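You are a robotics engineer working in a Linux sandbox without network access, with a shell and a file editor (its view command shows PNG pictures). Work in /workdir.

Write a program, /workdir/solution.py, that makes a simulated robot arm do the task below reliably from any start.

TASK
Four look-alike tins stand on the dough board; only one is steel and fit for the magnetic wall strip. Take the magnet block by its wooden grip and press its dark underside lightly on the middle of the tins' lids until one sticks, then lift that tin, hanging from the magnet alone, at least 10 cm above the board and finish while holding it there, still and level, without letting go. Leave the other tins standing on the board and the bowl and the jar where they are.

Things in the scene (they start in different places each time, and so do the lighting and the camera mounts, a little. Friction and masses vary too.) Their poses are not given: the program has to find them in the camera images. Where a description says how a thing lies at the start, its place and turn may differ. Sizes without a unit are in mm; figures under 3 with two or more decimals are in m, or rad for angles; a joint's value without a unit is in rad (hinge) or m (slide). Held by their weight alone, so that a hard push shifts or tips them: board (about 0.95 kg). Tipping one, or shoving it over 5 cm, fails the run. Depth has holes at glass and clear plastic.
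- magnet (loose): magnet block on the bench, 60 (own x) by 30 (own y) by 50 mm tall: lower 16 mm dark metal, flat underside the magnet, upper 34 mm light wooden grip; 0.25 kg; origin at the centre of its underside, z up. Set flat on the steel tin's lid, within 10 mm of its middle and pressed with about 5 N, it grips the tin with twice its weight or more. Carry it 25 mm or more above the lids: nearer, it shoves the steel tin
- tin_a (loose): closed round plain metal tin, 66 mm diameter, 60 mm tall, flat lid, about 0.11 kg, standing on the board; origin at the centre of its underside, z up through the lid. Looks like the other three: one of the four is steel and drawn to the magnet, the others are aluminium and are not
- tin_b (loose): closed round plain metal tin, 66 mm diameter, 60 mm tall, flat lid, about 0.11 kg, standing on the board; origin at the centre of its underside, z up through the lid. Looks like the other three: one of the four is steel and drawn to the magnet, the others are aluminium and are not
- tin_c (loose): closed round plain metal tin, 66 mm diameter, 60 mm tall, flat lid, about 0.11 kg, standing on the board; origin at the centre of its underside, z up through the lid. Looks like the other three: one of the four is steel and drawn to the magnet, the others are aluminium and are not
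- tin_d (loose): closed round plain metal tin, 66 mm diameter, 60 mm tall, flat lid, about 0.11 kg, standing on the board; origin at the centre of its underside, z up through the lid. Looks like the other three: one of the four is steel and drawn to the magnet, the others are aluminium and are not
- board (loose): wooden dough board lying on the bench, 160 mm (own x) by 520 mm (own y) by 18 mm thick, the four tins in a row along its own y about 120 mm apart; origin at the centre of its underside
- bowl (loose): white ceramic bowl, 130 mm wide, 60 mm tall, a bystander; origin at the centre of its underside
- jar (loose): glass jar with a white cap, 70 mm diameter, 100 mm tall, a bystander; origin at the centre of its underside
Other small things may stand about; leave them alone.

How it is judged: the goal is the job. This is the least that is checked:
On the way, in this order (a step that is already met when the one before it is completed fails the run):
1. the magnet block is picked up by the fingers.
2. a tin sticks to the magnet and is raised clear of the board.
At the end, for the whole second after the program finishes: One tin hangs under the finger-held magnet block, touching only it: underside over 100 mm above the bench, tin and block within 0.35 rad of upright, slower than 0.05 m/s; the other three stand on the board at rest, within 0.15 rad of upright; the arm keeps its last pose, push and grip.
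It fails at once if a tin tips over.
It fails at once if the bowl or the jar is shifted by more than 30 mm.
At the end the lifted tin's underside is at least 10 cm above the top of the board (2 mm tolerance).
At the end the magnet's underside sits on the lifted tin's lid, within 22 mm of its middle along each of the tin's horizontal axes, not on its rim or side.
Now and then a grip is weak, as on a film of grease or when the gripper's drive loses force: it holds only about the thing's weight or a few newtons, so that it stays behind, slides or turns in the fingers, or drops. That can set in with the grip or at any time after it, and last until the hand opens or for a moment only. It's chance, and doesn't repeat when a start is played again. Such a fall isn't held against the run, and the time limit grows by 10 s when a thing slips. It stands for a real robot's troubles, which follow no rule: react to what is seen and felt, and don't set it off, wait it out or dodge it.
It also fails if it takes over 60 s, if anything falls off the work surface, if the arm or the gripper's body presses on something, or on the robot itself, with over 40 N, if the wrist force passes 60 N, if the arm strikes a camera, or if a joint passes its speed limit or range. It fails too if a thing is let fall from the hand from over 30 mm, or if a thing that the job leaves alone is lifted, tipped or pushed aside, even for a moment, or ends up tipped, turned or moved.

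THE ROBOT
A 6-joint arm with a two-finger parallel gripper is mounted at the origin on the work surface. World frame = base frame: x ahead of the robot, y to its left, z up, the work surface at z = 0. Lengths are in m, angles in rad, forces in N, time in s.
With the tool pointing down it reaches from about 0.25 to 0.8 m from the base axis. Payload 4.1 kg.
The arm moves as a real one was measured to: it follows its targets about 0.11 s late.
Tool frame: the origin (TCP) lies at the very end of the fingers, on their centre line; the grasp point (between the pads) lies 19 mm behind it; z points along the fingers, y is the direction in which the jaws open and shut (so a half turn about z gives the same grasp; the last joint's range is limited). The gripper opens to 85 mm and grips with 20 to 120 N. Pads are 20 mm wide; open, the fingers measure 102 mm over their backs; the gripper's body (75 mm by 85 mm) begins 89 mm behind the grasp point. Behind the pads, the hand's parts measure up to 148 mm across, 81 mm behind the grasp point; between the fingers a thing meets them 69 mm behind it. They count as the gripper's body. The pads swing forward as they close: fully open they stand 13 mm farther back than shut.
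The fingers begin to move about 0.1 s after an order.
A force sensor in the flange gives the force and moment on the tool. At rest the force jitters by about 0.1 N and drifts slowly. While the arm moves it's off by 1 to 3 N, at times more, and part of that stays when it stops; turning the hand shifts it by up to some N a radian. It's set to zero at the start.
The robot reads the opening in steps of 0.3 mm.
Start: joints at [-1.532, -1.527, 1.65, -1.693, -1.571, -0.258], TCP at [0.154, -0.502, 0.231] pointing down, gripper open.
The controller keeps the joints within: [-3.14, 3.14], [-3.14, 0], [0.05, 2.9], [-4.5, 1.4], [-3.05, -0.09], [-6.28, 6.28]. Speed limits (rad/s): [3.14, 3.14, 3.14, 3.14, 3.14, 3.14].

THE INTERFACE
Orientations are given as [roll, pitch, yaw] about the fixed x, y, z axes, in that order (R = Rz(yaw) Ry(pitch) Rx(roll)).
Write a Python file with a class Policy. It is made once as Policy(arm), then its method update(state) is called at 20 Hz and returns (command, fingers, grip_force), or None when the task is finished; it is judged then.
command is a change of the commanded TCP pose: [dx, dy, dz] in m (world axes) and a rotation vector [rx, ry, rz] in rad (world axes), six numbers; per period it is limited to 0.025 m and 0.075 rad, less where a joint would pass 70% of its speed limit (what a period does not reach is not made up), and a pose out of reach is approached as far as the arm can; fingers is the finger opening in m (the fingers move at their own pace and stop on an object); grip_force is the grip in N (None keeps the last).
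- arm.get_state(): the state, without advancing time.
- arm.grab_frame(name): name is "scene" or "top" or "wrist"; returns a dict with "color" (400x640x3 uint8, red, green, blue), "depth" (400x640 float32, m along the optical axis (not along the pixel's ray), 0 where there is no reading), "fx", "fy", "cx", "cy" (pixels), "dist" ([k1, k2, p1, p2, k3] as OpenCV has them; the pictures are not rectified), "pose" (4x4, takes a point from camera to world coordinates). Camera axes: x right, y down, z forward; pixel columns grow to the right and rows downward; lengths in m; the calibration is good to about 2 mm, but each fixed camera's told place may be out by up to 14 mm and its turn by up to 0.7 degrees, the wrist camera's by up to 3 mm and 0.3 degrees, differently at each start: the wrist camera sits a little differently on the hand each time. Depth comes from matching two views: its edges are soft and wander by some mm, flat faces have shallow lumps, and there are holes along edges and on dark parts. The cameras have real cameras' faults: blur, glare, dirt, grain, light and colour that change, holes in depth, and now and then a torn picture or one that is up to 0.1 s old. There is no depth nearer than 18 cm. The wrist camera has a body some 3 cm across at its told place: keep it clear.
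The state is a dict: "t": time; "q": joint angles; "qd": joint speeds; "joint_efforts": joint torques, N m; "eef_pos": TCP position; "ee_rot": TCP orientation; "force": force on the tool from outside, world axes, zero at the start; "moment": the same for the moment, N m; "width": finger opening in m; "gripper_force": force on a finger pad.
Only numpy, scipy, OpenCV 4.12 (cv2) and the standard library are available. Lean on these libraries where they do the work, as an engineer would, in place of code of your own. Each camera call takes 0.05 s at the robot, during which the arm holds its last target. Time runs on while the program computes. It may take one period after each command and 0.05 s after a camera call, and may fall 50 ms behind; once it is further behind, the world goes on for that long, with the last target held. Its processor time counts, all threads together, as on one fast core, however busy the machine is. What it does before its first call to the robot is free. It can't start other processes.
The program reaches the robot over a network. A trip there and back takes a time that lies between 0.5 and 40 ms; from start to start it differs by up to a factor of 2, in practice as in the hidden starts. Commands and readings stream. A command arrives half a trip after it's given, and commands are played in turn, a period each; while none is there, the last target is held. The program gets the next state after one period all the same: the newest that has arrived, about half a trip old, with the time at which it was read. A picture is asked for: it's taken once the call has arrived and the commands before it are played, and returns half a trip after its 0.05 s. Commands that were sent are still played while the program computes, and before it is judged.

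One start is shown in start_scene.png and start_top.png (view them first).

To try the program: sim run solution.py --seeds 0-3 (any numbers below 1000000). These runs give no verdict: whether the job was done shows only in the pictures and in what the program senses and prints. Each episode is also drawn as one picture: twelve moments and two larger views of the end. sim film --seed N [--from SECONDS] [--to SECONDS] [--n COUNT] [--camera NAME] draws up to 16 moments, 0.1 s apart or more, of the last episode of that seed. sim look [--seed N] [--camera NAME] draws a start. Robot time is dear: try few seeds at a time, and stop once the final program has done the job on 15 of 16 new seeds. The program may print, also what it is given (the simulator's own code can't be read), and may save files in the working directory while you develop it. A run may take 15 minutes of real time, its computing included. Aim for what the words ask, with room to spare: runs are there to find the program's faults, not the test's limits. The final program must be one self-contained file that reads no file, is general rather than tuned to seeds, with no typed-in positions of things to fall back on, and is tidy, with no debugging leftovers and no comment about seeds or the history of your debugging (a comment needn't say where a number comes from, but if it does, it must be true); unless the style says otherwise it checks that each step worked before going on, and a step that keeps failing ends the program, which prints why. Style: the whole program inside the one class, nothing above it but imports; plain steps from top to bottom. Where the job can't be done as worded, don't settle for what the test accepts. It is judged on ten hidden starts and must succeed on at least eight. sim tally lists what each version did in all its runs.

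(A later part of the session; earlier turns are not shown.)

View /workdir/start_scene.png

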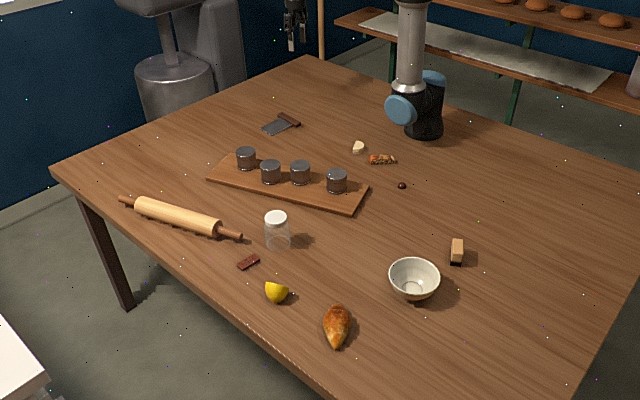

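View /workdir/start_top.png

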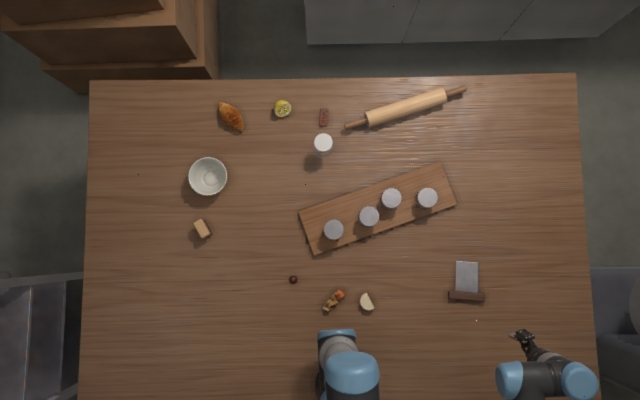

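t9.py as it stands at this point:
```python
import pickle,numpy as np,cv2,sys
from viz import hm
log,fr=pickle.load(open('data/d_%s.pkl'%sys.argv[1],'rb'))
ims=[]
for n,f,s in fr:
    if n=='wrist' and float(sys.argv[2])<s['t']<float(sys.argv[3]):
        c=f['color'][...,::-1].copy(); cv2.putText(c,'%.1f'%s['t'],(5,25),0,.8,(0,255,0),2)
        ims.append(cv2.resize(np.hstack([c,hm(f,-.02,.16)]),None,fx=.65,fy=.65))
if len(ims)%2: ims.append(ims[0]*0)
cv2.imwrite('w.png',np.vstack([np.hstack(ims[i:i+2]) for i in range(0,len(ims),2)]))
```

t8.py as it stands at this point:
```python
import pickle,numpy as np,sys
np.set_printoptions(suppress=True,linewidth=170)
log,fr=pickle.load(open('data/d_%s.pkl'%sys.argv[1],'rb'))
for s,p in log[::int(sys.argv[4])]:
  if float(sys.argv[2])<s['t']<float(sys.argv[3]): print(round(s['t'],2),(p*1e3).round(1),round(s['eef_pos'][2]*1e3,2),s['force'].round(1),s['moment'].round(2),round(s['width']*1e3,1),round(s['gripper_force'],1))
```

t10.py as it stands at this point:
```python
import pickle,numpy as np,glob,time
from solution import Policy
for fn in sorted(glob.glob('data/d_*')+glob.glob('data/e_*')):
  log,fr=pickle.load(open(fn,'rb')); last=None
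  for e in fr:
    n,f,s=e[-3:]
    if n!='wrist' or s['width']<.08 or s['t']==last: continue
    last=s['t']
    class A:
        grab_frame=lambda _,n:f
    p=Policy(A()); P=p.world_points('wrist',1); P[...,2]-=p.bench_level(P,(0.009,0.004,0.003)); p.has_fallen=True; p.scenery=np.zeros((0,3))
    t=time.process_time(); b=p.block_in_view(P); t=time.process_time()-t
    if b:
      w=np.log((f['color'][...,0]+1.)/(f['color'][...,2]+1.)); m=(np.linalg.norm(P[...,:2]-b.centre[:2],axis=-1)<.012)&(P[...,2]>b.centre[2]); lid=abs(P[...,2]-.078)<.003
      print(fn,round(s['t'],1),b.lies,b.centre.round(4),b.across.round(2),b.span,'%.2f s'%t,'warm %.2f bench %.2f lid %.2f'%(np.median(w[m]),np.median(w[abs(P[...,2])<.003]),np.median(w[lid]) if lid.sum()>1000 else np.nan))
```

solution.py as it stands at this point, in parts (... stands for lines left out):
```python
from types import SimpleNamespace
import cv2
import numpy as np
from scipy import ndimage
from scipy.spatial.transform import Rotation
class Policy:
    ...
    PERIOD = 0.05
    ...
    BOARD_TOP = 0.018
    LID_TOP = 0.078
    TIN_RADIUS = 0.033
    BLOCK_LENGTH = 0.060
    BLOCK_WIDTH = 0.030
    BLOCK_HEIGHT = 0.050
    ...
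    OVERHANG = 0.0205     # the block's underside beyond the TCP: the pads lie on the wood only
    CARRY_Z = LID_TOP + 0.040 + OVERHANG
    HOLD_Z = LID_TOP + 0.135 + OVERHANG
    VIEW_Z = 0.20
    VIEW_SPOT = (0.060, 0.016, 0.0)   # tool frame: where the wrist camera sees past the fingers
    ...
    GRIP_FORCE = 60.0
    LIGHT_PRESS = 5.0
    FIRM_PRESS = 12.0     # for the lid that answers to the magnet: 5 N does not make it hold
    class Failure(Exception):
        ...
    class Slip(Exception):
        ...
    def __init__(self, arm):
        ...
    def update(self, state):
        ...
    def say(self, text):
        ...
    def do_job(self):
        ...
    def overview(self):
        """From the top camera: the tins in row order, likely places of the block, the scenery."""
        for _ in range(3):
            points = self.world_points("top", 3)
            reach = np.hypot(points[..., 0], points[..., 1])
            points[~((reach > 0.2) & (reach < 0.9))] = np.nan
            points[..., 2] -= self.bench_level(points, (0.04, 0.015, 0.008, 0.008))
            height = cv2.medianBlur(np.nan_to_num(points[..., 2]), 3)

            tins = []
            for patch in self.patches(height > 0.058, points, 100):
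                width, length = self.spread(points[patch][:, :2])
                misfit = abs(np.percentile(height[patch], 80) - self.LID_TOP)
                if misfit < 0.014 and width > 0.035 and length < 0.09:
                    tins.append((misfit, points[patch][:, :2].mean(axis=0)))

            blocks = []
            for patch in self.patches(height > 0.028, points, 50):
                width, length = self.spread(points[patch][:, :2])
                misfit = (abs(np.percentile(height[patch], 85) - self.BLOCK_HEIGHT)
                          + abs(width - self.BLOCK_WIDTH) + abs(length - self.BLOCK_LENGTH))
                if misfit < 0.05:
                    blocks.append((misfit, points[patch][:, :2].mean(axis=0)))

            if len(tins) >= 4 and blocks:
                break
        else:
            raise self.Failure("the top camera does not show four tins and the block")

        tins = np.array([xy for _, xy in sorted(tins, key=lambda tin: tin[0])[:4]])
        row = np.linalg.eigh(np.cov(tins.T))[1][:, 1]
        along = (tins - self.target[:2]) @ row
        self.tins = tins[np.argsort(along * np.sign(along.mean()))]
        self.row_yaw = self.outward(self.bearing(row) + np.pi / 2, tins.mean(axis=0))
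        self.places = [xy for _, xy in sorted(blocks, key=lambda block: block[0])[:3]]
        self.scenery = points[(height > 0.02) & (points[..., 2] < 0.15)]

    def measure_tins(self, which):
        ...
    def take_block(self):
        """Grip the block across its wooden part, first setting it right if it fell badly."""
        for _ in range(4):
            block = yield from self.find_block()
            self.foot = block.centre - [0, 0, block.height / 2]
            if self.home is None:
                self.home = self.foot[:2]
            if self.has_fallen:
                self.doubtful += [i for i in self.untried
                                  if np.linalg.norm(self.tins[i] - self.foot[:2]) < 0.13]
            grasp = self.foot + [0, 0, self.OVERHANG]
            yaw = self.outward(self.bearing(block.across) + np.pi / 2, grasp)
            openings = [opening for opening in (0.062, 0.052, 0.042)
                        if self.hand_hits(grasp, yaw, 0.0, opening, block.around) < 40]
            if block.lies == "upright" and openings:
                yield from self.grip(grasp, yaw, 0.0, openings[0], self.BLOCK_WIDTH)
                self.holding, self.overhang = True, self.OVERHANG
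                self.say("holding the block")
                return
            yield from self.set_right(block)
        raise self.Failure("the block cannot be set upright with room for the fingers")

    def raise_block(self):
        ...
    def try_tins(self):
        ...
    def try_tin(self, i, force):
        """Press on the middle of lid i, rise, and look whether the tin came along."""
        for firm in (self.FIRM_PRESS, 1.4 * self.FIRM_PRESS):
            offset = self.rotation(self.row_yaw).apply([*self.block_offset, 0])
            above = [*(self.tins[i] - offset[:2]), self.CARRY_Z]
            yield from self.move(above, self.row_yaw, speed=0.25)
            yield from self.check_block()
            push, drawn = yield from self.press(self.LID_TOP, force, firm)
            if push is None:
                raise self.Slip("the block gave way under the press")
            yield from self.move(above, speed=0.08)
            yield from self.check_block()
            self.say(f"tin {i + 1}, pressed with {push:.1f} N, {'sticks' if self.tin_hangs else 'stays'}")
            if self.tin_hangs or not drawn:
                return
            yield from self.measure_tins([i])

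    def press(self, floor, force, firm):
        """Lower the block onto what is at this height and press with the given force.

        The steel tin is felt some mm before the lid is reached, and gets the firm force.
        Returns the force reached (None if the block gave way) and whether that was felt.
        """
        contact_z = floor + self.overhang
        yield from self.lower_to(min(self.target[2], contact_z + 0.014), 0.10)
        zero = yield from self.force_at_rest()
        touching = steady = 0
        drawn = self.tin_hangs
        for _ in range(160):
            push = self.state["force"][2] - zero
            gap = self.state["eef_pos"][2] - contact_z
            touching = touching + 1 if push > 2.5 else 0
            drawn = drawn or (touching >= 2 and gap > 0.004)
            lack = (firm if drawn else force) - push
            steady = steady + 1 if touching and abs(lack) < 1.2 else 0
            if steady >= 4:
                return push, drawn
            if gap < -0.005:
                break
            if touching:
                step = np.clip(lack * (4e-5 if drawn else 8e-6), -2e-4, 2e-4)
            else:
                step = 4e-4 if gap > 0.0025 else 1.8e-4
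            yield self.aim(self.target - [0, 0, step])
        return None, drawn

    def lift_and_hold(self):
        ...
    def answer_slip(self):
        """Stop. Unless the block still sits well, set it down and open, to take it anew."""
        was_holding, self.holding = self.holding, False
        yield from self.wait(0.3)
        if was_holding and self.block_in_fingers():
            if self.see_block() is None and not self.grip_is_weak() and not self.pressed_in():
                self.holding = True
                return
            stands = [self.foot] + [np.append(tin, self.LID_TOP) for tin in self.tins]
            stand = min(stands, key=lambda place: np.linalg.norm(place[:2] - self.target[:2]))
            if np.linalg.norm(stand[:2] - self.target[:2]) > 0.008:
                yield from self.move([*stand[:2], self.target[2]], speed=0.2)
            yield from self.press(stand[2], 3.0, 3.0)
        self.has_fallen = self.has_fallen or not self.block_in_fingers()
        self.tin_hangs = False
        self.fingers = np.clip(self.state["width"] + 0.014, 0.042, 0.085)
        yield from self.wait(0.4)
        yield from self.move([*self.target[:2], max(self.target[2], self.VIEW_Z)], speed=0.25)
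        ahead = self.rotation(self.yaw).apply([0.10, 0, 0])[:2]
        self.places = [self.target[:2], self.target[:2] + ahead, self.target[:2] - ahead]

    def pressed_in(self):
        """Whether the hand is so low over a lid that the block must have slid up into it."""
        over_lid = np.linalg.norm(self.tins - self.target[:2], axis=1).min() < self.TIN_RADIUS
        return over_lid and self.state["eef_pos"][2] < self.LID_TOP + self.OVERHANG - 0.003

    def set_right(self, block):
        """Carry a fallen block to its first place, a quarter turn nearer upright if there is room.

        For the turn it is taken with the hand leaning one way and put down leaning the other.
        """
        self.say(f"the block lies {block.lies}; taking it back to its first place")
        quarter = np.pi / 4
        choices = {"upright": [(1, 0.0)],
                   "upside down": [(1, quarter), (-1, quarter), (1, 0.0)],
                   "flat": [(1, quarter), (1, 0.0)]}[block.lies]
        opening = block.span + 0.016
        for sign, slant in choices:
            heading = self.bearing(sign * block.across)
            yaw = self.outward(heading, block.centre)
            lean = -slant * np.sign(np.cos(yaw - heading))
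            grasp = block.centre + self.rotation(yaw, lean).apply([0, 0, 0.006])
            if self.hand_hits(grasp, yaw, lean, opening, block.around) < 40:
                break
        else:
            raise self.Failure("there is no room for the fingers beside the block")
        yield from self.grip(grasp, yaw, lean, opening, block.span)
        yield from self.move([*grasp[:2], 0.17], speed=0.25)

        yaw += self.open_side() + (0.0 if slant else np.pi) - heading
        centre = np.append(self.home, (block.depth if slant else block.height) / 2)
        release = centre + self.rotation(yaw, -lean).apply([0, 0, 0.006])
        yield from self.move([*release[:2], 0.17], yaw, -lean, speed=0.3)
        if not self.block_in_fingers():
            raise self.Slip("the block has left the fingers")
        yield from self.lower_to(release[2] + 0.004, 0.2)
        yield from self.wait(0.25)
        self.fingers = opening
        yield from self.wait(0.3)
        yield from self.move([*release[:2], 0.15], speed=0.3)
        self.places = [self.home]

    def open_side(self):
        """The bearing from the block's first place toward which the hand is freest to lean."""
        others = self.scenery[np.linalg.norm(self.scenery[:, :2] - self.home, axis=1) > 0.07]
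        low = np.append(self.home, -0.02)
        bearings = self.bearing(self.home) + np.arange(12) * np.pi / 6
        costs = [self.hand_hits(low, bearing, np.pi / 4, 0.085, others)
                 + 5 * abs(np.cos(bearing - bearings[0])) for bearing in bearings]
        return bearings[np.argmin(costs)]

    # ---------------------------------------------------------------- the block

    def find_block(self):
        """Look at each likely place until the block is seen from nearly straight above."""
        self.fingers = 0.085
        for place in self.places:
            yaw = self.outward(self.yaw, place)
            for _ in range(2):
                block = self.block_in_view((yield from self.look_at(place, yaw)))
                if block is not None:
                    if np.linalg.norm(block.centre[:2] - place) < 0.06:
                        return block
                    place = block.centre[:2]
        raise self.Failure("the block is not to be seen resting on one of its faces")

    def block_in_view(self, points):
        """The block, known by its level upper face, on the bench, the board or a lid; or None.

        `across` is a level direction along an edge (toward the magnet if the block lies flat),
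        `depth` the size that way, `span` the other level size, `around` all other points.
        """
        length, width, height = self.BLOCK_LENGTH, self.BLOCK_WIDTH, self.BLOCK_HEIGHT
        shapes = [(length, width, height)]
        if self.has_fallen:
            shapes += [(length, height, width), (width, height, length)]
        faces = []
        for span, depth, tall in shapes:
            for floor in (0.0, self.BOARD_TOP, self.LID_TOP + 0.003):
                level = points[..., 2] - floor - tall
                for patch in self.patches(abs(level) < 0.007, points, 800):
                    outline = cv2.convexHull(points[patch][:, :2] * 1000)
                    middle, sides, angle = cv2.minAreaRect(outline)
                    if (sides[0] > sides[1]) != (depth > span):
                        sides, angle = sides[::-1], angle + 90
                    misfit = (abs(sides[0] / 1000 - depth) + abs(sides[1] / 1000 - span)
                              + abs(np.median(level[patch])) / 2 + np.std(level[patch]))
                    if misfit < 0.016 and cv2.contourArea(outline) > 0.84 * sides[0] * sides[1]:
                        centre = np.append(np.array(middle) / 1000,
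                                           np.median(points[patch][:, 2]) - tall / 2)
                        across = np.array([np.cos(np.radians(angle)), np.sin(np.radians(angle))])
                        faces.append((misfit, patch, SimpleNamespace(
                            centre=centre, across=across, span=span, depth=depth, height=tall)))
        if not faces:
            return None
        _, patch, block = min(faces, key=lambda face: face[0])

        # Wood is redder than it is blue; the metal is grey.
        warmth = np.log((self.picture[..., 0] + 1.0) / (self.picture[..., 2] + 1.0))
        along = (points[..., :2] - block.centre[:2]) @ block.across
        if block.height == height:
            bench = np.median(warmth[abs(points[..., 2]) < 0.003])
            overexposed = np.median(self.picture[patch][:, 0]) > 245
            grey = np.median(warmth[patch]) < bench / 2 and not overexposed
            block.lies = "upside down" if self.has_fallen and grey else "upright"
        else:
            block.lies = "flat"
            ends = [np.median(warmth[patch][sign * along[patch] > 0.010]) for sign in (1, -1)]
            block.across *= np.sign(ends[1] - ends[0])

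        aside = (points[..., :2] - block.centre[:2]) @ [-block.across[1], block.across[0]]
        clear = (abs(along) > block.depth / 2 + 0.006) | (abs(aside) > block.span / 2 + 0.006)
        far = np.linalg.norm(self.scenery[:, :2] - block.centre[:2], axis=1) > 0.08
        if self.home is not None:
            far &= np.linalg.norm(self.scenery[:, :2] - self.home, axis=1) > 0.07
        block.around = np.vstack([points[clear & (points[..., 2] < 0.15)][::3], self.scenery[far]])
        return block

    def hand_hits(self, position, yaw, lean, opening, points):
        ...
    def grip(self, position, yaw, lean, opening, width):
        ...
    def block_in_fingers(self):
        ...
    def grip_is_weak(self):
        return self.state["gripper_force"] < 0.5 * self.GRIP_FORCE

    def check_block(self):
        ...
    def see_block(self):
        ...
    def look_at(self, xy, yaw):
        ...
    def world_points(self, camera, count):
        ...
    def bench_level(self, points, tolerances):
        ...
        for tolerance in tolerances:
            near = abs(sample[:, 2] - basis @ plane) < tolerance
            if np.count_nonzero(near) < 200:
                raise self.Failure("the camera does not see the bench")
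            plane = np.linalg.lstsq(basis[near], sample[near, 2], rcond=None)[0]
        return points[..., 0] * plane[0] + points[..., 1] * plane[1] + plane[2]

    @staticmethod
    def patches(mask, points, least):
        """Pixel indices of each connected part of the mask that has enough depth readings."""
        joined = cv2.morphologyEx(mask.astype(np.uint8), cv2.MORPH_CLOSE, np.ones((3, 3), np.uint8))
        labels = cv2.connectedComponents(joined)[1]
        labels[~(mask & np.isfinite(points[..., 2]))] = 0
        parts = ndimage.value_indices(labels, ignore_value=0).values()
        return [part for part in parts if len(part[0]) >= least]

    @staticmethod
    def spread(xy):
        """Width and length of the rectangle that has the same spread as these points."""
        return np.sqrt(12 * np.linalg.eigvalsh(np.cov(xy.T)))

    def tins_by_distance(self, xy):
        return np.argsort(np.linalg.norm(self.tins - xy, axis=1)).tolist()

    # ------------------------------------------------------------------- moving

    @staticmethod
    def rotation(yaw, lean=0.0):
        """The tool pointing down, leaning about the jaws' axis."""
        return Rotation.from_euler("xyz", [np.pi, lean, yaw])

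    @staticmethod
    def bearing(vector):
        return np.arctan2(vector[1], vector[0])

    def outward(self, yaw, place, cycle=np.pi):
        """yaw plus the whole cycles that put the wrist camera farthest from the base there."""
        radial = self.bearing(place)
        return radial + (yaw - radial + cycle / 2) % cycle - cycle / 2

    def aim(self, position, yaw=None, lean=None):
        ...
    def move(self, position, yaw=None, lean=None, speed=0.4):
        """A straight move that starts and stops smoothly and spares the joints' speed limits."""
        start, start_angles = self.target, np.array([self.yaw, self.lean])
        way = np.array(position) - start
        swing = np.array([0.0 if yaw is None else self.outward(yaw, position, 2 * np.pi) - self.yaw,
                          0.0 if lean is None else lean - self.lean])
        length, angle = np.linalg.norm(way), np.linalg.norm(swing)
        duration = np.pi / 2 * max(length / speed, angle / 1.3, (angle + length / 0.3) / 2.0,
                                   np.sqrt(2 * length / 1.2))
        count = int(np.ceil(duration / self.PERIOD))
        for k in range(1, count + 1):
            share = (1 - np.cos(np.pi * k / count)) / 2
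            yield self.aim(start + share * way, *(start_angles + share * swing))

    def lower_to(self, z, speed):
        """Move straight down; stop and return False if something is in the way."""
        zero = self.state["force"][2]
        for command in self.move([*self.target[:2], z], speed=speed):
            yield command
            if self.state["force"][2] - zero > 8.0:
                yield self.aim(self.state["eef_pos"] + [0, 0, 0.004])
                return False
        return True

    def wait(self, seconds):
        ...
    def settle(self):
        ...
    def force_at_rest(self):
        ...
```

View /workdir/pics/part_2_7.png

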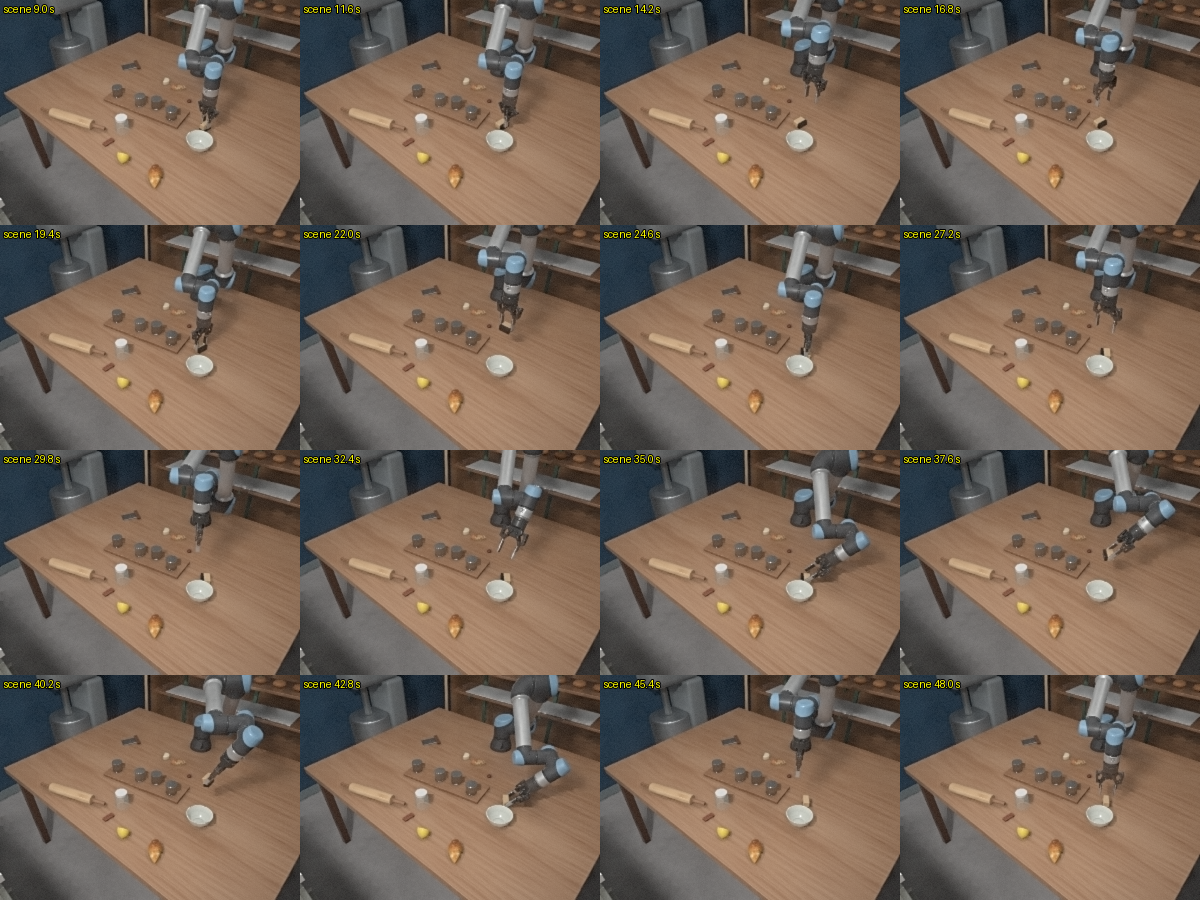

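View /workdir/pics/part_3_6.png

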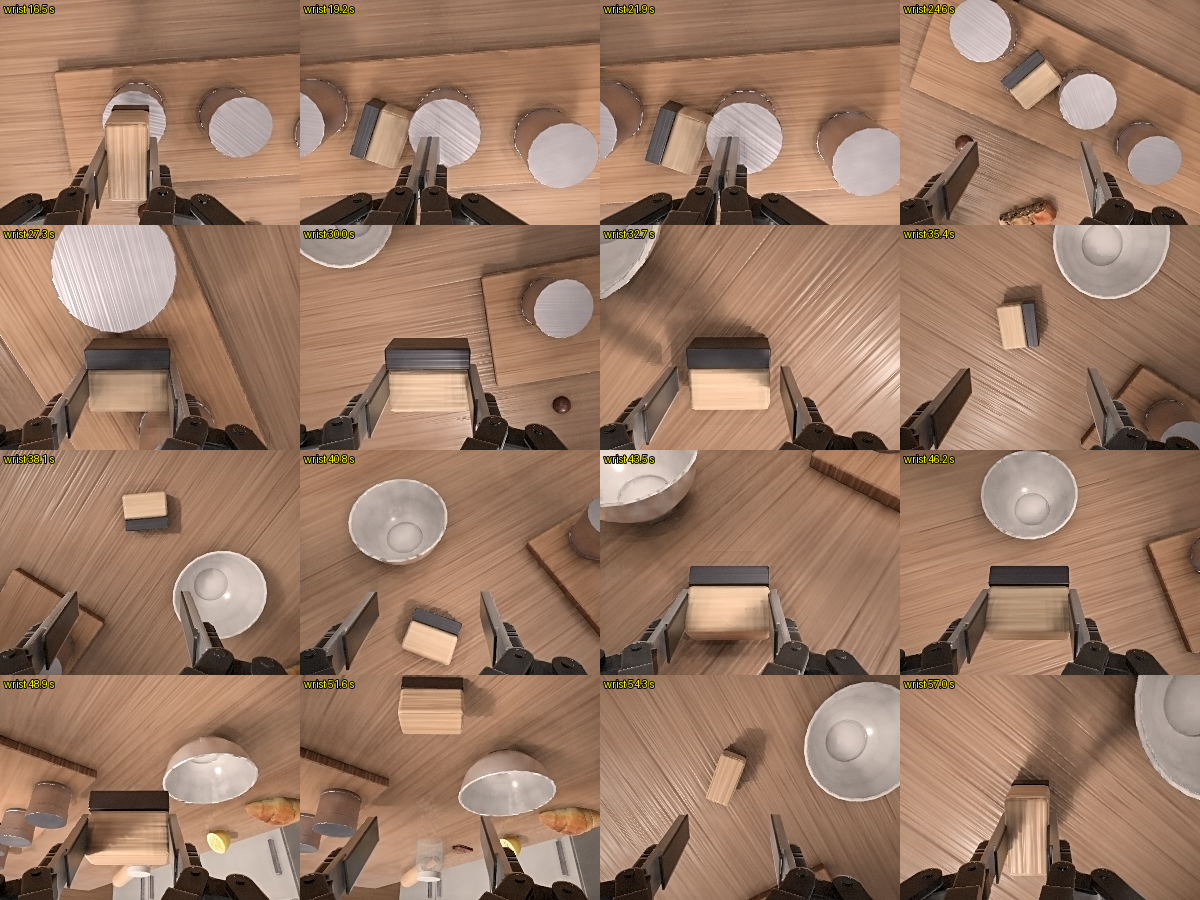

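```bash
cd /workdir; python3 - <<'E'
s=open('solution.py').read()
def r(a,b):
    global s
    assert s.count(a)==1,a
    s=s.replace(a,b)
r("""            stands = [self.foot] + [np.append(tin, self.LID_TOP) for tin in self.tins]
            stand = min(stands, key=lambda place: np.linalg.norm(place[:2] - self.target[:2]))
            if np.linalg.norm(stand[:2] - self.target[:2]) > 0.008:
                yield from self.move([*stand[:2], self.target[2]], speed=0.2)
            yield from self.press(stand[2], 3.0, 3.0)
""","""            for command in self.set_down():
                yield command
                if not self.block_in_fingers():
                    break
""")
r("""    def pressed_in(self):""","""    def set_down(self):
        \"\"\"Stand the block on the nearest lid or where it was taken, slowly: it may hang askew.\"\"\"
        stands = [self.foot] + [np.append(tin, self.LID_TOP) for tin in self.tins]
        stand = min(stands, key=lambda place: np.linalg.norm(place[:2] - self.target[:2]))
        if np.linalg.norm(stand[:2] - self.target[:2]) > 0.008:
            yield from self.move([*stand[:2], self.target[2]], speed=0.2)
        yield from self.lower_to(stand[2] + self.overhang + 0.035, 0.12)
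        yield from self.lower_to(stand[2] + self.overhang + 0.014, 0.03)
        yield from self.press(stand[2], 3.0, 3.0)

    def pressed_in(self):""")
r("self.lower_to(min(self.target[2], contact_z + 0.014), 0.10)","self.lower_to(contact_z + 0.014, 0.08)")
r('''"""Move straight down; stop and return False if something is in the way."""''','''"""Move straight down to z if above it; stop and return False if something is in the way."""''')
r("self.move([*self.target[:2], z], speed=speed)","self.move([*self.target[:2], min(z, self.target[2])], speed=speed)")
# yaw choice
r("self.row_yaw = self.outward(self.bearing(row) + np.pi / 2, tins.mean(axis=0))","self.row_yaw = self.nearest(self.bearing(row) + np.pi / 2, self.bearing(tins.mean(axis=0)), np.pi)")
r("yaw = self.outward(self.bearing(block.across) + np.pi / 2, grasp)","yaw = self.handy_yaw(self.bearing(block.across) + np.pi / 2, grasp)")
r("yaw = self.outward(heading, block.centre)","yaw = self.handy_yaw(heading, block.centre)")
r("yaw = self.outward(self.yaw, place)","yaw = self.handy_yaw(self.yaw, place)")
a=s.index("    def outward("); b=s.index("    def aim(")
s=s[:a]+'''    @staticmethod
    def nearest(angle, to, cycle=2 * np.pi):
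        return to + (angle - to + cycle / 2) % cycle - cycle / 2

    def handy_yaw(self, yaw, place):
        """yaw or its half turn: the nearer one, unless that turns the wrist camera to the base."""
        radial = self.bearing(place)
        yaw = self.nearest(yaw, self.yaw, np.pi)
        return yaw if abs(yaw - radial) < 2.2 else self.nearest(yaw, radial, np.pi)

'''+s[b:]
a=s.index("        swing = np.array([0.0 if yaw"); b=s.index("    def lower_to(")
s=s[:a]+'''        swing = np.array([0.0 if yaw is None else self.nearest(yaw, self.bearing(position)) - self.yaw,
                          0.0 if lean is None else lean - self.lean])
        length, angle = np.linalg.norm(way), np.linalg.norm(swing)
        cruise = max(length / speed, angle / 1.4, (angle + length / 0.3) / 2.0)
        if cruise < 1e-6:
            return
        ramp = np.hanning(9 if speed > 0.1 else 7)[1:-1]
        pace = np.convolve(np.ones(int(np.ceil(cruise / self.PERIOD))), ramp)
        for share in np.cumsum(pace) / pace.sum():
            yield self.aim(start + share * way, *(start_angles + share * swing))

'''+s[b:]
r("""            if self.hand_hits(grasp, yaw, lean, opening, block.around) < 40:
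                break
""","""            wrist = grasp + self.rotation(yaw, lean).apply([0, 0, -0.27])
            if (0.27 < np.linalg.norm(wrist[:2]) < 0.76
                    and self.hand_hits(grasp, yaw, lean, opening, block.around) < 40):
                break
""")
r("""        yaw += self.open_side() + (0.0 if slant else np.pi) - heading
""","""        # The hand needs room on the magnet's side now if it leans, else on the wood's side later.
        yaw += self.spin_to_open_side(heading if slant else heading + np.pi)
""")
a=s.index("    def open_side("); b=s.index("    # ---------------------------------------------------------------- the block")
s=s[:a]+'''    def spin_to_open_side(self, bearing):
        """The spin that takes this bearing to where the hand can lean at the block's first place."""
        others = self.scenery[np.linalg.norm(self.scenery[:, :2] - self.home, axis=1) > 0.07]
        low, radial = np.append(self.home, -0.02), self.bearing(self.home)
        spins = radial - self.yaw + np.linspace(-3.0, 3.0, 21)
        costs = [self.hand_hits(low, bearing + spin, np.pi / 4, 0.085, others)
                 + 8 * np.cos(bearing + spin - radial) ** 4 + 2 * abs(spin) for spin in spins]
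        return spins[np.argmin(costs)]

'''+s[b:]
r("""            yield from self.move(above, speed=0.08)""","""            yield from self.move(above, speed=0.07)""")
r("""self.move(above, self.row_yaw, speed=0.25)""","""self.move(above, self.row_yaw, speed=0.22)""")
open('solution.py','w').write(s)
E
sed -i 's/^PLAN=.*/PLAN={414419:("holding",.6),455564:("sticks",.7),457370:("stays",.4),461201:("holding",1.9),439218:("holding",2.6)}/' droptail.py
cat solution.py devtail.py droptail.py > drop.py; sim run drop.py --seeds 6-10
```

```text
seed 6: ran (21.47 s)
  peaks (forces smoothed over 0.04 s; joint_speed as a share of its limit): {'wrist_N': 6.97, 'joint_speed': 0.32}
  printed:
    id 457370
      7.6 s  holding the block
     15.0 s  tin 4, pressed with 5.5 N, stays
      DROP 15.38 [0.503 0.122 0.138]
     15.5 s  slip: the grip has lost its force
         see 15.8 [1.1 1.1] 20.5 False the block's end is not where it should be
     20.1 s  giving up: the block is not to be seen resting on one of its faces
seed 7: ran (33.7 s)
  peaks (forces smoothed over 0.04 s; joint_speed as a share of its limit): {'wrist_N': 10.28, 'joint_speed': 0.62}
  printed:
    id 414419
      7.7 s  holding the block
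      DROP 8.32 [0.507 0.361 0.071]
      8.5 s  slip: the grip has lost its force
     10.7 s  the block lies flat; taking it back to its first place
     24.5 s  holding the block
     30.6 s  tin 4, pressed with 11.9 N, sticks
     32.4 s  done: the steel tin hangs from the magnet
seed 8: ran (26.55 s)
  peaks (forces smoothed over 0.04 s; joint_speed as a share of its limit): {'wrist_N': 11.58, 'joint_speed': 0.26}
  printed:
    id 455564
      7.7 s  holding the block
     14.2 s  tin 4, pressed with 11.9 N, sticks
      DROP 14.93 [0.569 0.145 0.185]
     15.1 s  slip: the grip has lost its force
         see 15.4 [ 1.3 -0.2] 20.5 True the block's end is not where it should be
     18.9 s  holding the block
     23.5 s  tin 4, pressed with 12.3 N, sticks
     25.2 s  done: the steel tin hangs from the magnet
seed 9: ran (30.67 s)
  peaks (forces smoothed over 0.04 s; joint_speed as a share of its limit): {'wrist_N': 9.58, 'joint_speed': 0.45}
  printed:
    id 439218
      8.5 s  holding the block
      8.7 s  slip: the grip has lost its force
      DROP 11.08 [0.409 0.461 0.104]
     15.0 s  holding the block
     23.1 s  tin 4, pressed with 5.7 N, stays
     27.6 s  tin 3, pressed with 12.0 N, sticks
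     29.3 s  done: the steel tin hangs from the magnet
seed 10: ran (35.91 s)
  peaks (forces smoothed over 0.04 s; joint_speed as a share of its limit): {'wrist_N': 10.51, 'joint_speed': 0.66}
  printed:
    id 461201
      7.5 s  holding the block
      DROP 9.43 [0.477 0.297 0.138]
      9.6 s  slip: the grip has lost its force
         see 9.9 [-0.1 -1.7] 20.5 False the block's end is not where it should be
     12.4 s  the block lies flat; taking it back to its first place
     26.1 s  holding the block
     32.9 s  tin 4, pressed with 12.1 N, sticks
     34.5 s  done: the steel tin hangs from the magnet
seed 6 drawn, picture: /workdir/pics/film_40_6.png
seed 7 drawn, picture: /workdir/pics/film_40_7.png
seed 8 drawn, picture: /workdir/pics/film_40_8.png
seed 9 drawn, picture: /workdir/pics/film_40_9.png
seed 10 drawn, picture: /workdir/pics/film_40_10.png
5 run
```

```bash
cd /workdir; python3 t9.py 457370 16 19; python3 t8.py 439218 8.2 13 3
```

View /workdir/w.png

```text
8.28 [408.9 460.7  20.3] 20.77 [-3.6  2.6  4.3] [-0.11 -0.02 -0.07] 27.0 60.4
8.43 [408.9 460.7  20.3] 20.74 [-3.9  2.8  3.4] [-0.06 -0.12 -0.08] 27.0 60.4
8.58 [408.9 460.7  24.5] 20.61 [-3.9  3.5 -1.8] [ 0.05 -0.18 -0.08] 28.5 32.9
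8.73 [408.9 460.7  35.3] 25.01 [-4.   3.4 -3.3] [-0.04 -0.09 -0.08] 28.5 29.5
8.88 [408.9 460.7  35.3] 34.37 [-3.1  3.6 -2.5] [-0.01 -0.04 -0.08] 28.5 23.6
9.03 [408.9 460.7  35.3] 35.16 [-3.3  3.  -3.6] [-0.   -0.09 -0.08] 27.8 31.8
9.23 [408.9 460.7  35.3] 35.18 [-3.4  2.6 -3.3] [ 0.   -0.09 -0.07] 27.8 31.8
9.38 [408.9 460.7  35.3] 35.17 [-3.5  2.7 -2.9] [ 0.   -0.09 -0.08] 27.8 31.8
9.53 [408.9 460.7  34.8] 35.14 [-3.9  2.2 -1.2] [-0.13  0.05 -0.08] 27.8 31.9
9.68 [408.9 460.7  34.8] 35.05 [-5.1  2.   2.1] [-0.21  0.24 -0.07] 27.8 32.2
9.83 [408.9 460.7  34.9] 35.05 [-5.1  2.   1.8] [-0.19  0.22 -0.08] 27.8 32.2
9.98 [408.9 460.7  34.9] 35.06 [-4.7  2.4  1.1] [-0.11  0.15 -0.06] 27.8 32.2
10.13 [408.9 460.7  34.9] 35.06 [-4.3  2.2  0.7] [-0.08  0.12 -0.07] 27.8 32.2
10.28 [408.9 460.7  34.9] 34.93 [-4.   2.5 -0.9] [-0.03 -0.06 -0.08] 33.7 0.0
10.43 [408.9 460.7  34.9] 34.94 [-3.7  2.5 -1.1] [-0.02 -0.05 -0.06] 41.9 0.0
10.58 [408.9 460.7  37.3] 34.95 [-3.9  2.5 -1.2] [-0.02 -0.06 -0.07] 41.9 0.0
10.73 [408.9 460.7  58.9] 38.24 [-3.7  2.7 -2.2] [-0.02 -0.05 -0.08] 41.9 0.0
10.88 [408.9 460.7  93.9] 58.95 [-3.7  2.4 -2. ] [-0.02 -0.05 -0.08] 41.9 0.0
11.03 [408.9 460.7 129.3] 92.68 [-3.8  2.5 -1.7] [-0.02 -0.06 -0.06] 41.9 0.0
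11.18 [408.9 460.7 164.6] 128.03 [-3.8  2.8 -1.3] [-0.04 -0.06 -0.07] 41.9 0.0
11.33 [408.9 460.7 193.2] 163.23 [-4.1  2.5 -0.8] [-0.03 -0.06 -0.09] 32.9 0.0
11.48 [408.9 460.7 200. ] 190.99 [-3.7  1.9  1. ] [-0.02 -0.05 -0.06] 32.9 0.0
11.63 [402.4 454.6 200. ] 199.42 [-3.5  2.6 -0.9] [ 0.02 -0.1  -0.06] 41.9 0.0
11.78 [377.3 430.8 200. ] 199.78 [-2.6  4.3 -0.7] [ 0.12 -0.2  -0.07] 63.0 0.0
11.93 [364.2 418.3 200. ] 200.05 [-4.4  2.4 -0.3] [-0.13  0.05 -0.07] 84.3 0.0
12.08 [363.8 418.  200. ] 200.31 [-4.7  2.4 -0.8] [-0.11  0.06 -0.08] 85.1 0.0
12.23 [364.2 418.3 199.5] 200.14 [-3.1  3.3 -0.5] [-0.05 -0.03 -0.08] 85.1 0.0
12.49 [375.  427.9 185.3] 198.96 [-4.6  2.2  0.7] [-0.1   0.04 -0.08] 79.2 0.0
12.64 [399.4 449.6 153.2] 184.84 [-5.   2.2  0.8] [-0.12  0.08 -0.07] 61.9 0.0
12.79 [410.3 459.2 139. ] 155.64 [-4.2  3.2 -2.5] [ 0.08 -0.17 -0.08] 61.9 0.0
12.94 [410.6 459.5 138.5] 140.08 [-4.1  2.7 -0.8] [ 0.04 -0.12 -0.08] 61.9 0.0
```

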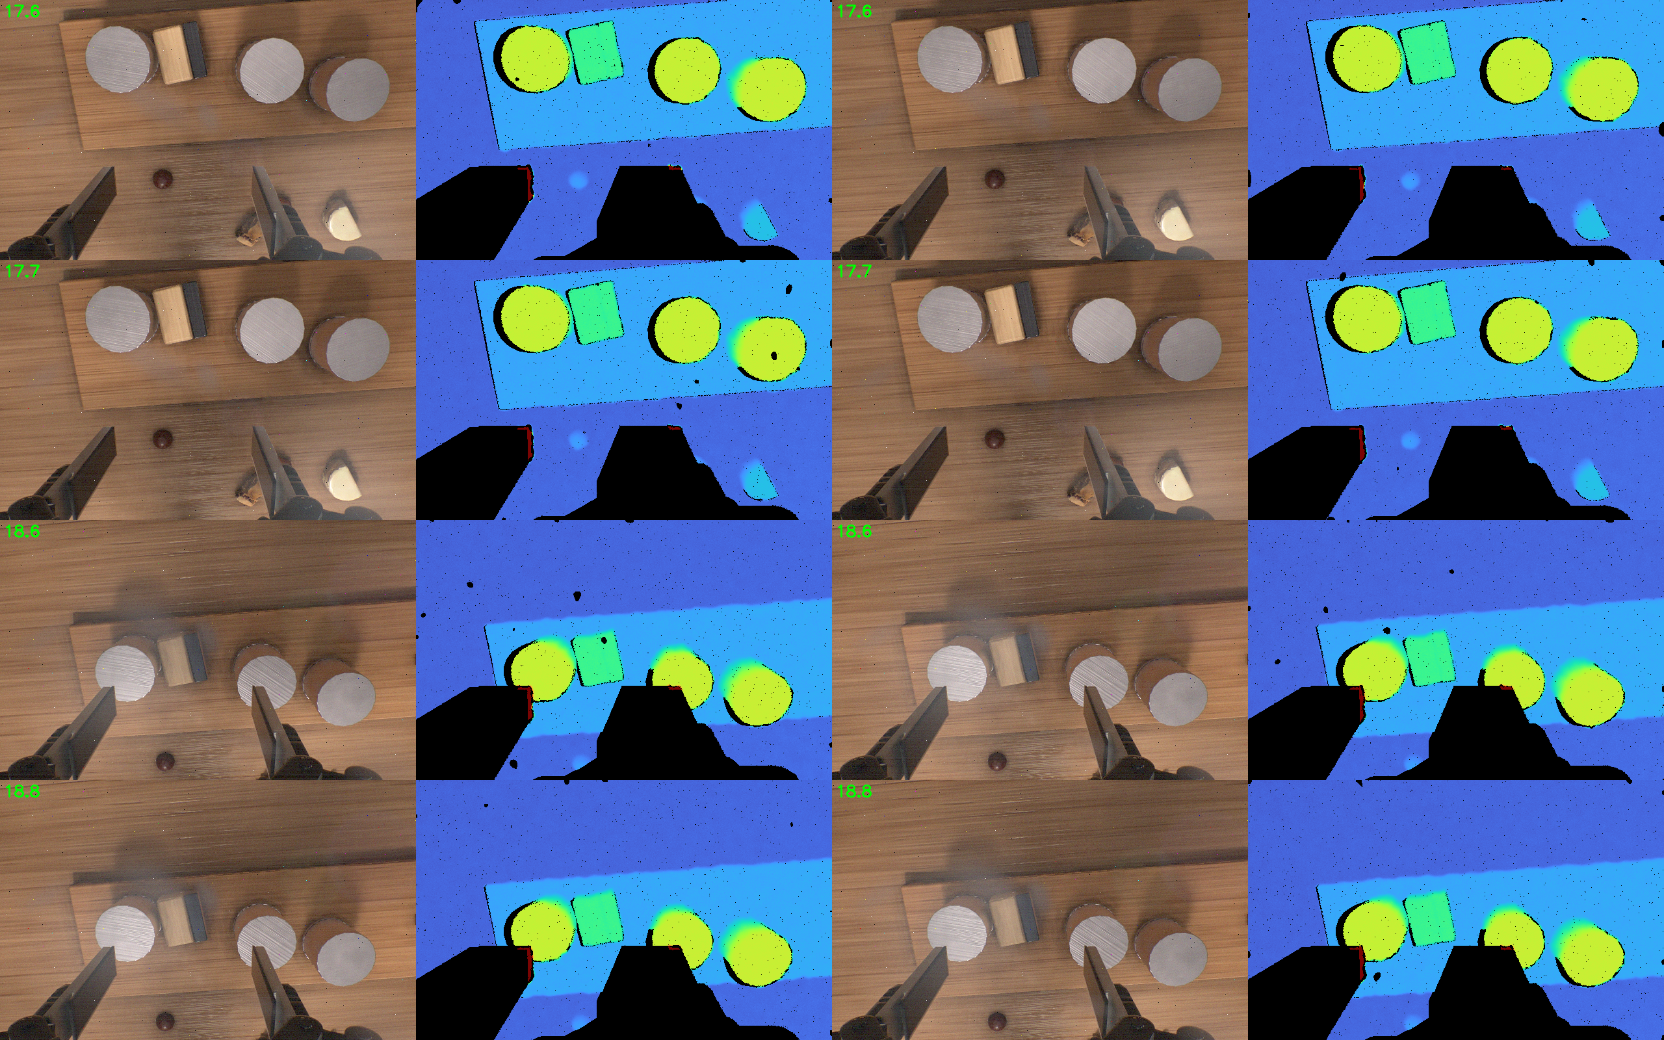

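```bash
cd /workdir; python3 - <<'E'
s=open('solution.py').read()
def r(a,b):
    global s
    assert s.count(a)==1,a
    s=s.replace(a,b)
r("""                for patch in self.patches(abs(level) < 0.007, points, 800):
""","""                for patch in self.patches(self.without_fringes(level, 0.007), points, 800):
""")
r("""    @staticmethod
    def spread(""","""    @staticmethod
    def without_fringes(level, tolerance):
        \"\"\"Where level is near zero, less the thin bands that the sides of taller things leave.\"\"\"
        maybe = (~(abs(level) > tolerance)).astype(np.uint8)
        disc = cv2.getStructuringElement(cv2.MORPH_ELLIPSE, (15, 15))
        return cv2.morphologyEx(maybe, cv2.MORPH_OPEN, disc).astype(bool) & np.isfinite(level)

    @staticmethod
    def spread(""")
r("< 0.5 * self.GRIP_FORCE","< 0.75 * self.GRIP_FORCE")
open('solution.py','w').write(s)
E
python3 t10.py | cut -c1-100
```

```text
data/d_414419.pkl 4.8 upright [0.5071 0.361  0.0248] [0.25 0.97] 0.06 0.04 s warm 0.34 bench 0.41 li
data/d_414419.pkl 10.7 flat [0.4899 0.3297 0.0146] [0.1 1. ] 0.06 0.04 s warm 0.35 bench 0.41 lid na
data/d_414419.pkl 20.8 upright [0.5067 0.3586 0.0248] [-0.5   0.87] 0.06 0.05 s warm 0.36 bench 0.38
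data/d_419634.pkl 5.9 upright [0.4048 0.442  0.0249] [-0.47  0.88] 0.06 0.04 s warm 0.51 bench 0.51 
data/d_422331.pkl 3.9 upright [0.4716 0.2729 0.0246] [0.29 0.96] 0.06 0.05 s warm 0.58 bench 0.58 li
data/d_422331.pkl 5.2 upright [0.4712 0.2739 0.0248] [0.31 0.95] 0.06 0.04 s warm 0.57 bench 0.57 li
data/d_422331.pkl 21.2 upright [0.6317 0.1808 0.1025] [0.51 0.86] 0.06 0.05 s warm 0.57 bench 0.57 l
data/d_422331.pkl 25.6 upright [0.6316 0.1808 0.1025] [0.51 0.86] 0.06 0.05 s warm 0.58 bench 0.58 l
data/d_426387.pkl 5.5 upright [0.4593 0.4261 0.0248] [-0.41  0.91] 0.06 0.04 s warm 0.65 bench 0.66 
data/d_433741.pkl 5.6 upright [0.4571 0.3736 0.025 ] [-0.62  0.79] 0.06 0.04 s warm 0.55 bench 0.65 
data/d_438076.pkl 5.1 upright [0.544  0.3079 0.0251] [-0.49  0.87] 0.06 0.04 s warm 0.58 bench 0.56 
data/d_439218.pkl 5.2 upright [0.4086 0.4608 0.0248] [-0.86  0.51] 0.06 0.04 s warm 0.58 bench 0.54 
data/d_439218.pkl 12.2 upright [0.4109 0.4601 0.0249] [-0.85  0.53] 0.06 0.04 s warm 0.39 bench 0.54
data/d_447034.pkl 5.0 upright [0.4402 0.313  0.0249] [-0.15  0.99] 0.06 0.04 s warm 0.34 bench 0.53 
data/d_450175.pkl 5.0 upright [0.5237 0.3013 0.0247] [-0.22  0.98] 0.06 0.05 s warm 0.57 bench 0.63 
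data/d_450175.pkl 17.9 upright [0.506  0.0511 0.1028] [0.28 0.96] 0.06 0.04 s warm 0.56 bench 0.62 l
data/d_455564.pkl 4.8 upright [0.361  0.2865 0.0247] [0.37 0.93] 0.06 0.04 s warm 0.53 bench 0.59 li
data/d_455564.pkl 16.6 upright [0.5645 0.1385 0.1079] [0.03 1.  ] 0.06 0.04 s warm 0.62 bench 0.61 l
data/d_457370.pkl 4.8 upright [0.5149 0.4234 0.0249] [0.25 0.97] 0.06 0.04 s warm 0.61 bench 0.56 li
data/d_457370.pkl 17.6 flat [0.5117 0.0988 0.0329] [ 0.14 -0.99] 0.06 0.05 s warm 0.48 bench 0.51 li
data/d_457370.pkl 17.7 flat [0.5113 0.0981 0.0328] [ 0.14 -0.99] 0.06 0.04 s warm 0.48 bench 0.52 li
data/d_457370.pkl 18.6 flat [0.5115 0.0986 0.0329] [ 0.12 -0.99] 0.06 0.05 s warm 0.34 bench 0.52 li
data/d_457370.pkl 18.8 flat [0.5114 0.0989 0.0328] [ 0.11 -0.99] 0.06 0.04 s warm 0.34 bench 0.53 li
data/d_461201.pkl 4.7 upright [0.4373 0.3453 0.0247] [0.19 0.98] 0.06 0.04 s warm 0.61 bench 0.59 li
data/d_461201.pkl 11.6 flat [0.4778 0.183  0.0147] [0.37 0.93] 0.06 0.04 s warm 0.57 bench 0.59 lid 
data/d_461201.pkl 12.4 flat [0.4783 0.1826 0.0148] [0.38 0.92] 0.06 0.04 s warm 0.58 bench 0.59 lid 
data/d_461201.pkl 22.3 upright [0.4348 0.3418 0.0247] [-0.22  0.98] 0.06 0.04 s warm 0.60 bench 0.60
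data/e_419634.pkl 5.8 upright [0.4047 0.4415 0.025 ] [-0.47  0.88] 0.06 0.04 s warm 0.49 bench 0.51 
data/e_419634.pkl 6.7 upright [0.4036 0.4412 0.025 ] [-0.47  0.88] 0.06 0.04 s warm 0.51 bench 0.51 
data/e_438076.pkl 5.3 upright [0.5446 0.306  0.025 ] [-0.5   0.87] 0.06 0.04 s warm 0.37 bench 0.54 
data/e_438076.pkl 6.2 upright [0.5445 0.305  0.0251] [-0.49  0.87] 0.06 0.04 s warm 0.37 bench 0.55 
data/e_447034.pkl 5.3 upright [0.4393 0.3111 0.0249] [-0.15  0.99] 0.06 0.04 s warm 0.22 bench 0.52 
data/e_447034.pkl 6.2 upright [0.4393 0.3115 0.0249] [-0.15  0.99] 0.06 0.04 s warm 0.20 bench 0.52
```

```bash
cd /workdir; cat solution.py devtail.py droptail.py > drop.py; sim run drop.py --seeds 6
cat > shaketail.py <<'E'

Base=Policy
class Policy(Base):
    def lid(s,tag):
        P=s.world_points('wrist',1).reshape(-1,3); P[:,2]-=s.depth_bias
        x,y,z=((P-s.state['eef_pos'])@Rotation.from_euler('xyz',s.state['ee_rot']).as_matrix()).T
        m=(np.hypot(x,y)<.03)&(y>.02)&(z>.01)&(z<.045)
        print(tag,m.sum(),'lid depth %.1f'%(np.median(z[m])*1e3) if m.any() else None,'tcp z %.3f'%s.state['eef_pos'][2])
    def lift_and_hold(s):
        yield from super().lift_and_hold(); s.lid('end')
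        yield from s.wait(6); s.lid('6 s later')
        for ax in(2,1):
            p=s.target.copy()
            for k in range(41): yield s.aim(p+np.eye(3)[ax]*.015*(1-np.cos(k*np.pi/5)))
            yield from s.wait(.5); s.lid('shaken %d'%ax)
E
cat solution.py shaketail.py > shake.py; sim run shake.py --seeds 2-3
```

```text
seed 6: ran (49.27 s)
  peaks (forces smoothed over 0.04 s; joint_speed as a share of its limit): {'wrist_N': 19.15, 'joint_speed': 0.44}
  printed:
    id 457370
      7.5 s  holding the block
     14.7 s  tin 4, pressed with 6.0 N, stays
      DROP 15.08 [0.504 0.122 0.138]
     15.2 s  slip: the grip has lost its force
         see 15.5 [0.7 1.3] 20.5 False the block's end is not where it should be
     17.3 s  the block lies flat; taking it back to its first place
     26.1 s  the block lies flat; taking it back to its first place
     39.0 s  holding the block
     46.2 s  tin 3, pressed with 11.6 N, sticks
     47.9 s  done: the steel tin hangs from the magnet
seed 6 drawn, picture: /workdir/pics/film_41_6.png
1 run
seed 2: ran (29.51 s)
  peaks (forces smoothed over 0.04 s; joint_speed as a share of its limit): {'wrist_N': 10.28, 'joint_speed': 0.46}
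  printed:
      8.0 s  holding the block
     15.1 s  tin 4, pressed with 11.9 N, sticks
    end 992 lid depth 27.2 tcp z 0.233
    6 s later 993 lid depth 27.2 tcp z 0.233
    shaken 2 983 lid depth 27.2 tcp z 0.233
    shaken 1 999 lid depth 27.1 tcp z 0.233
     28.2 s  done: the steel tin hangs from the magnet
seed 3: ran (62.89 s)
  peaks (forces smoothed over 0.04 s; joint_speed as a share of its limit): {'wrist_N': 9.48, 'joint_speed': 0.42}
  printed:
      7.4 s  holding the block
     17.1 s  slip: the block has turned by -0.11 rad
     26.6 s  holding the block
     27.6 s  slip: the block has turned by -0.12 rad
     35.6 s  holding the block
     36.6 s  slip: the block has turned by -0.19 rad
     45.4 s  holding the block
     46.5 s  slip: the block has turned by -0.21 rad
     55.1 s  holding the block
     56.2 s  slip: the block has turned by -0.21 rad
     61.6 s  giving up: the block keeps slipping
seed 2 drawn, picture: /workdir/pics/film_43_2.png
seed 3 drawn, picture: /workdir/pics/film_43_3.png
2 run
```

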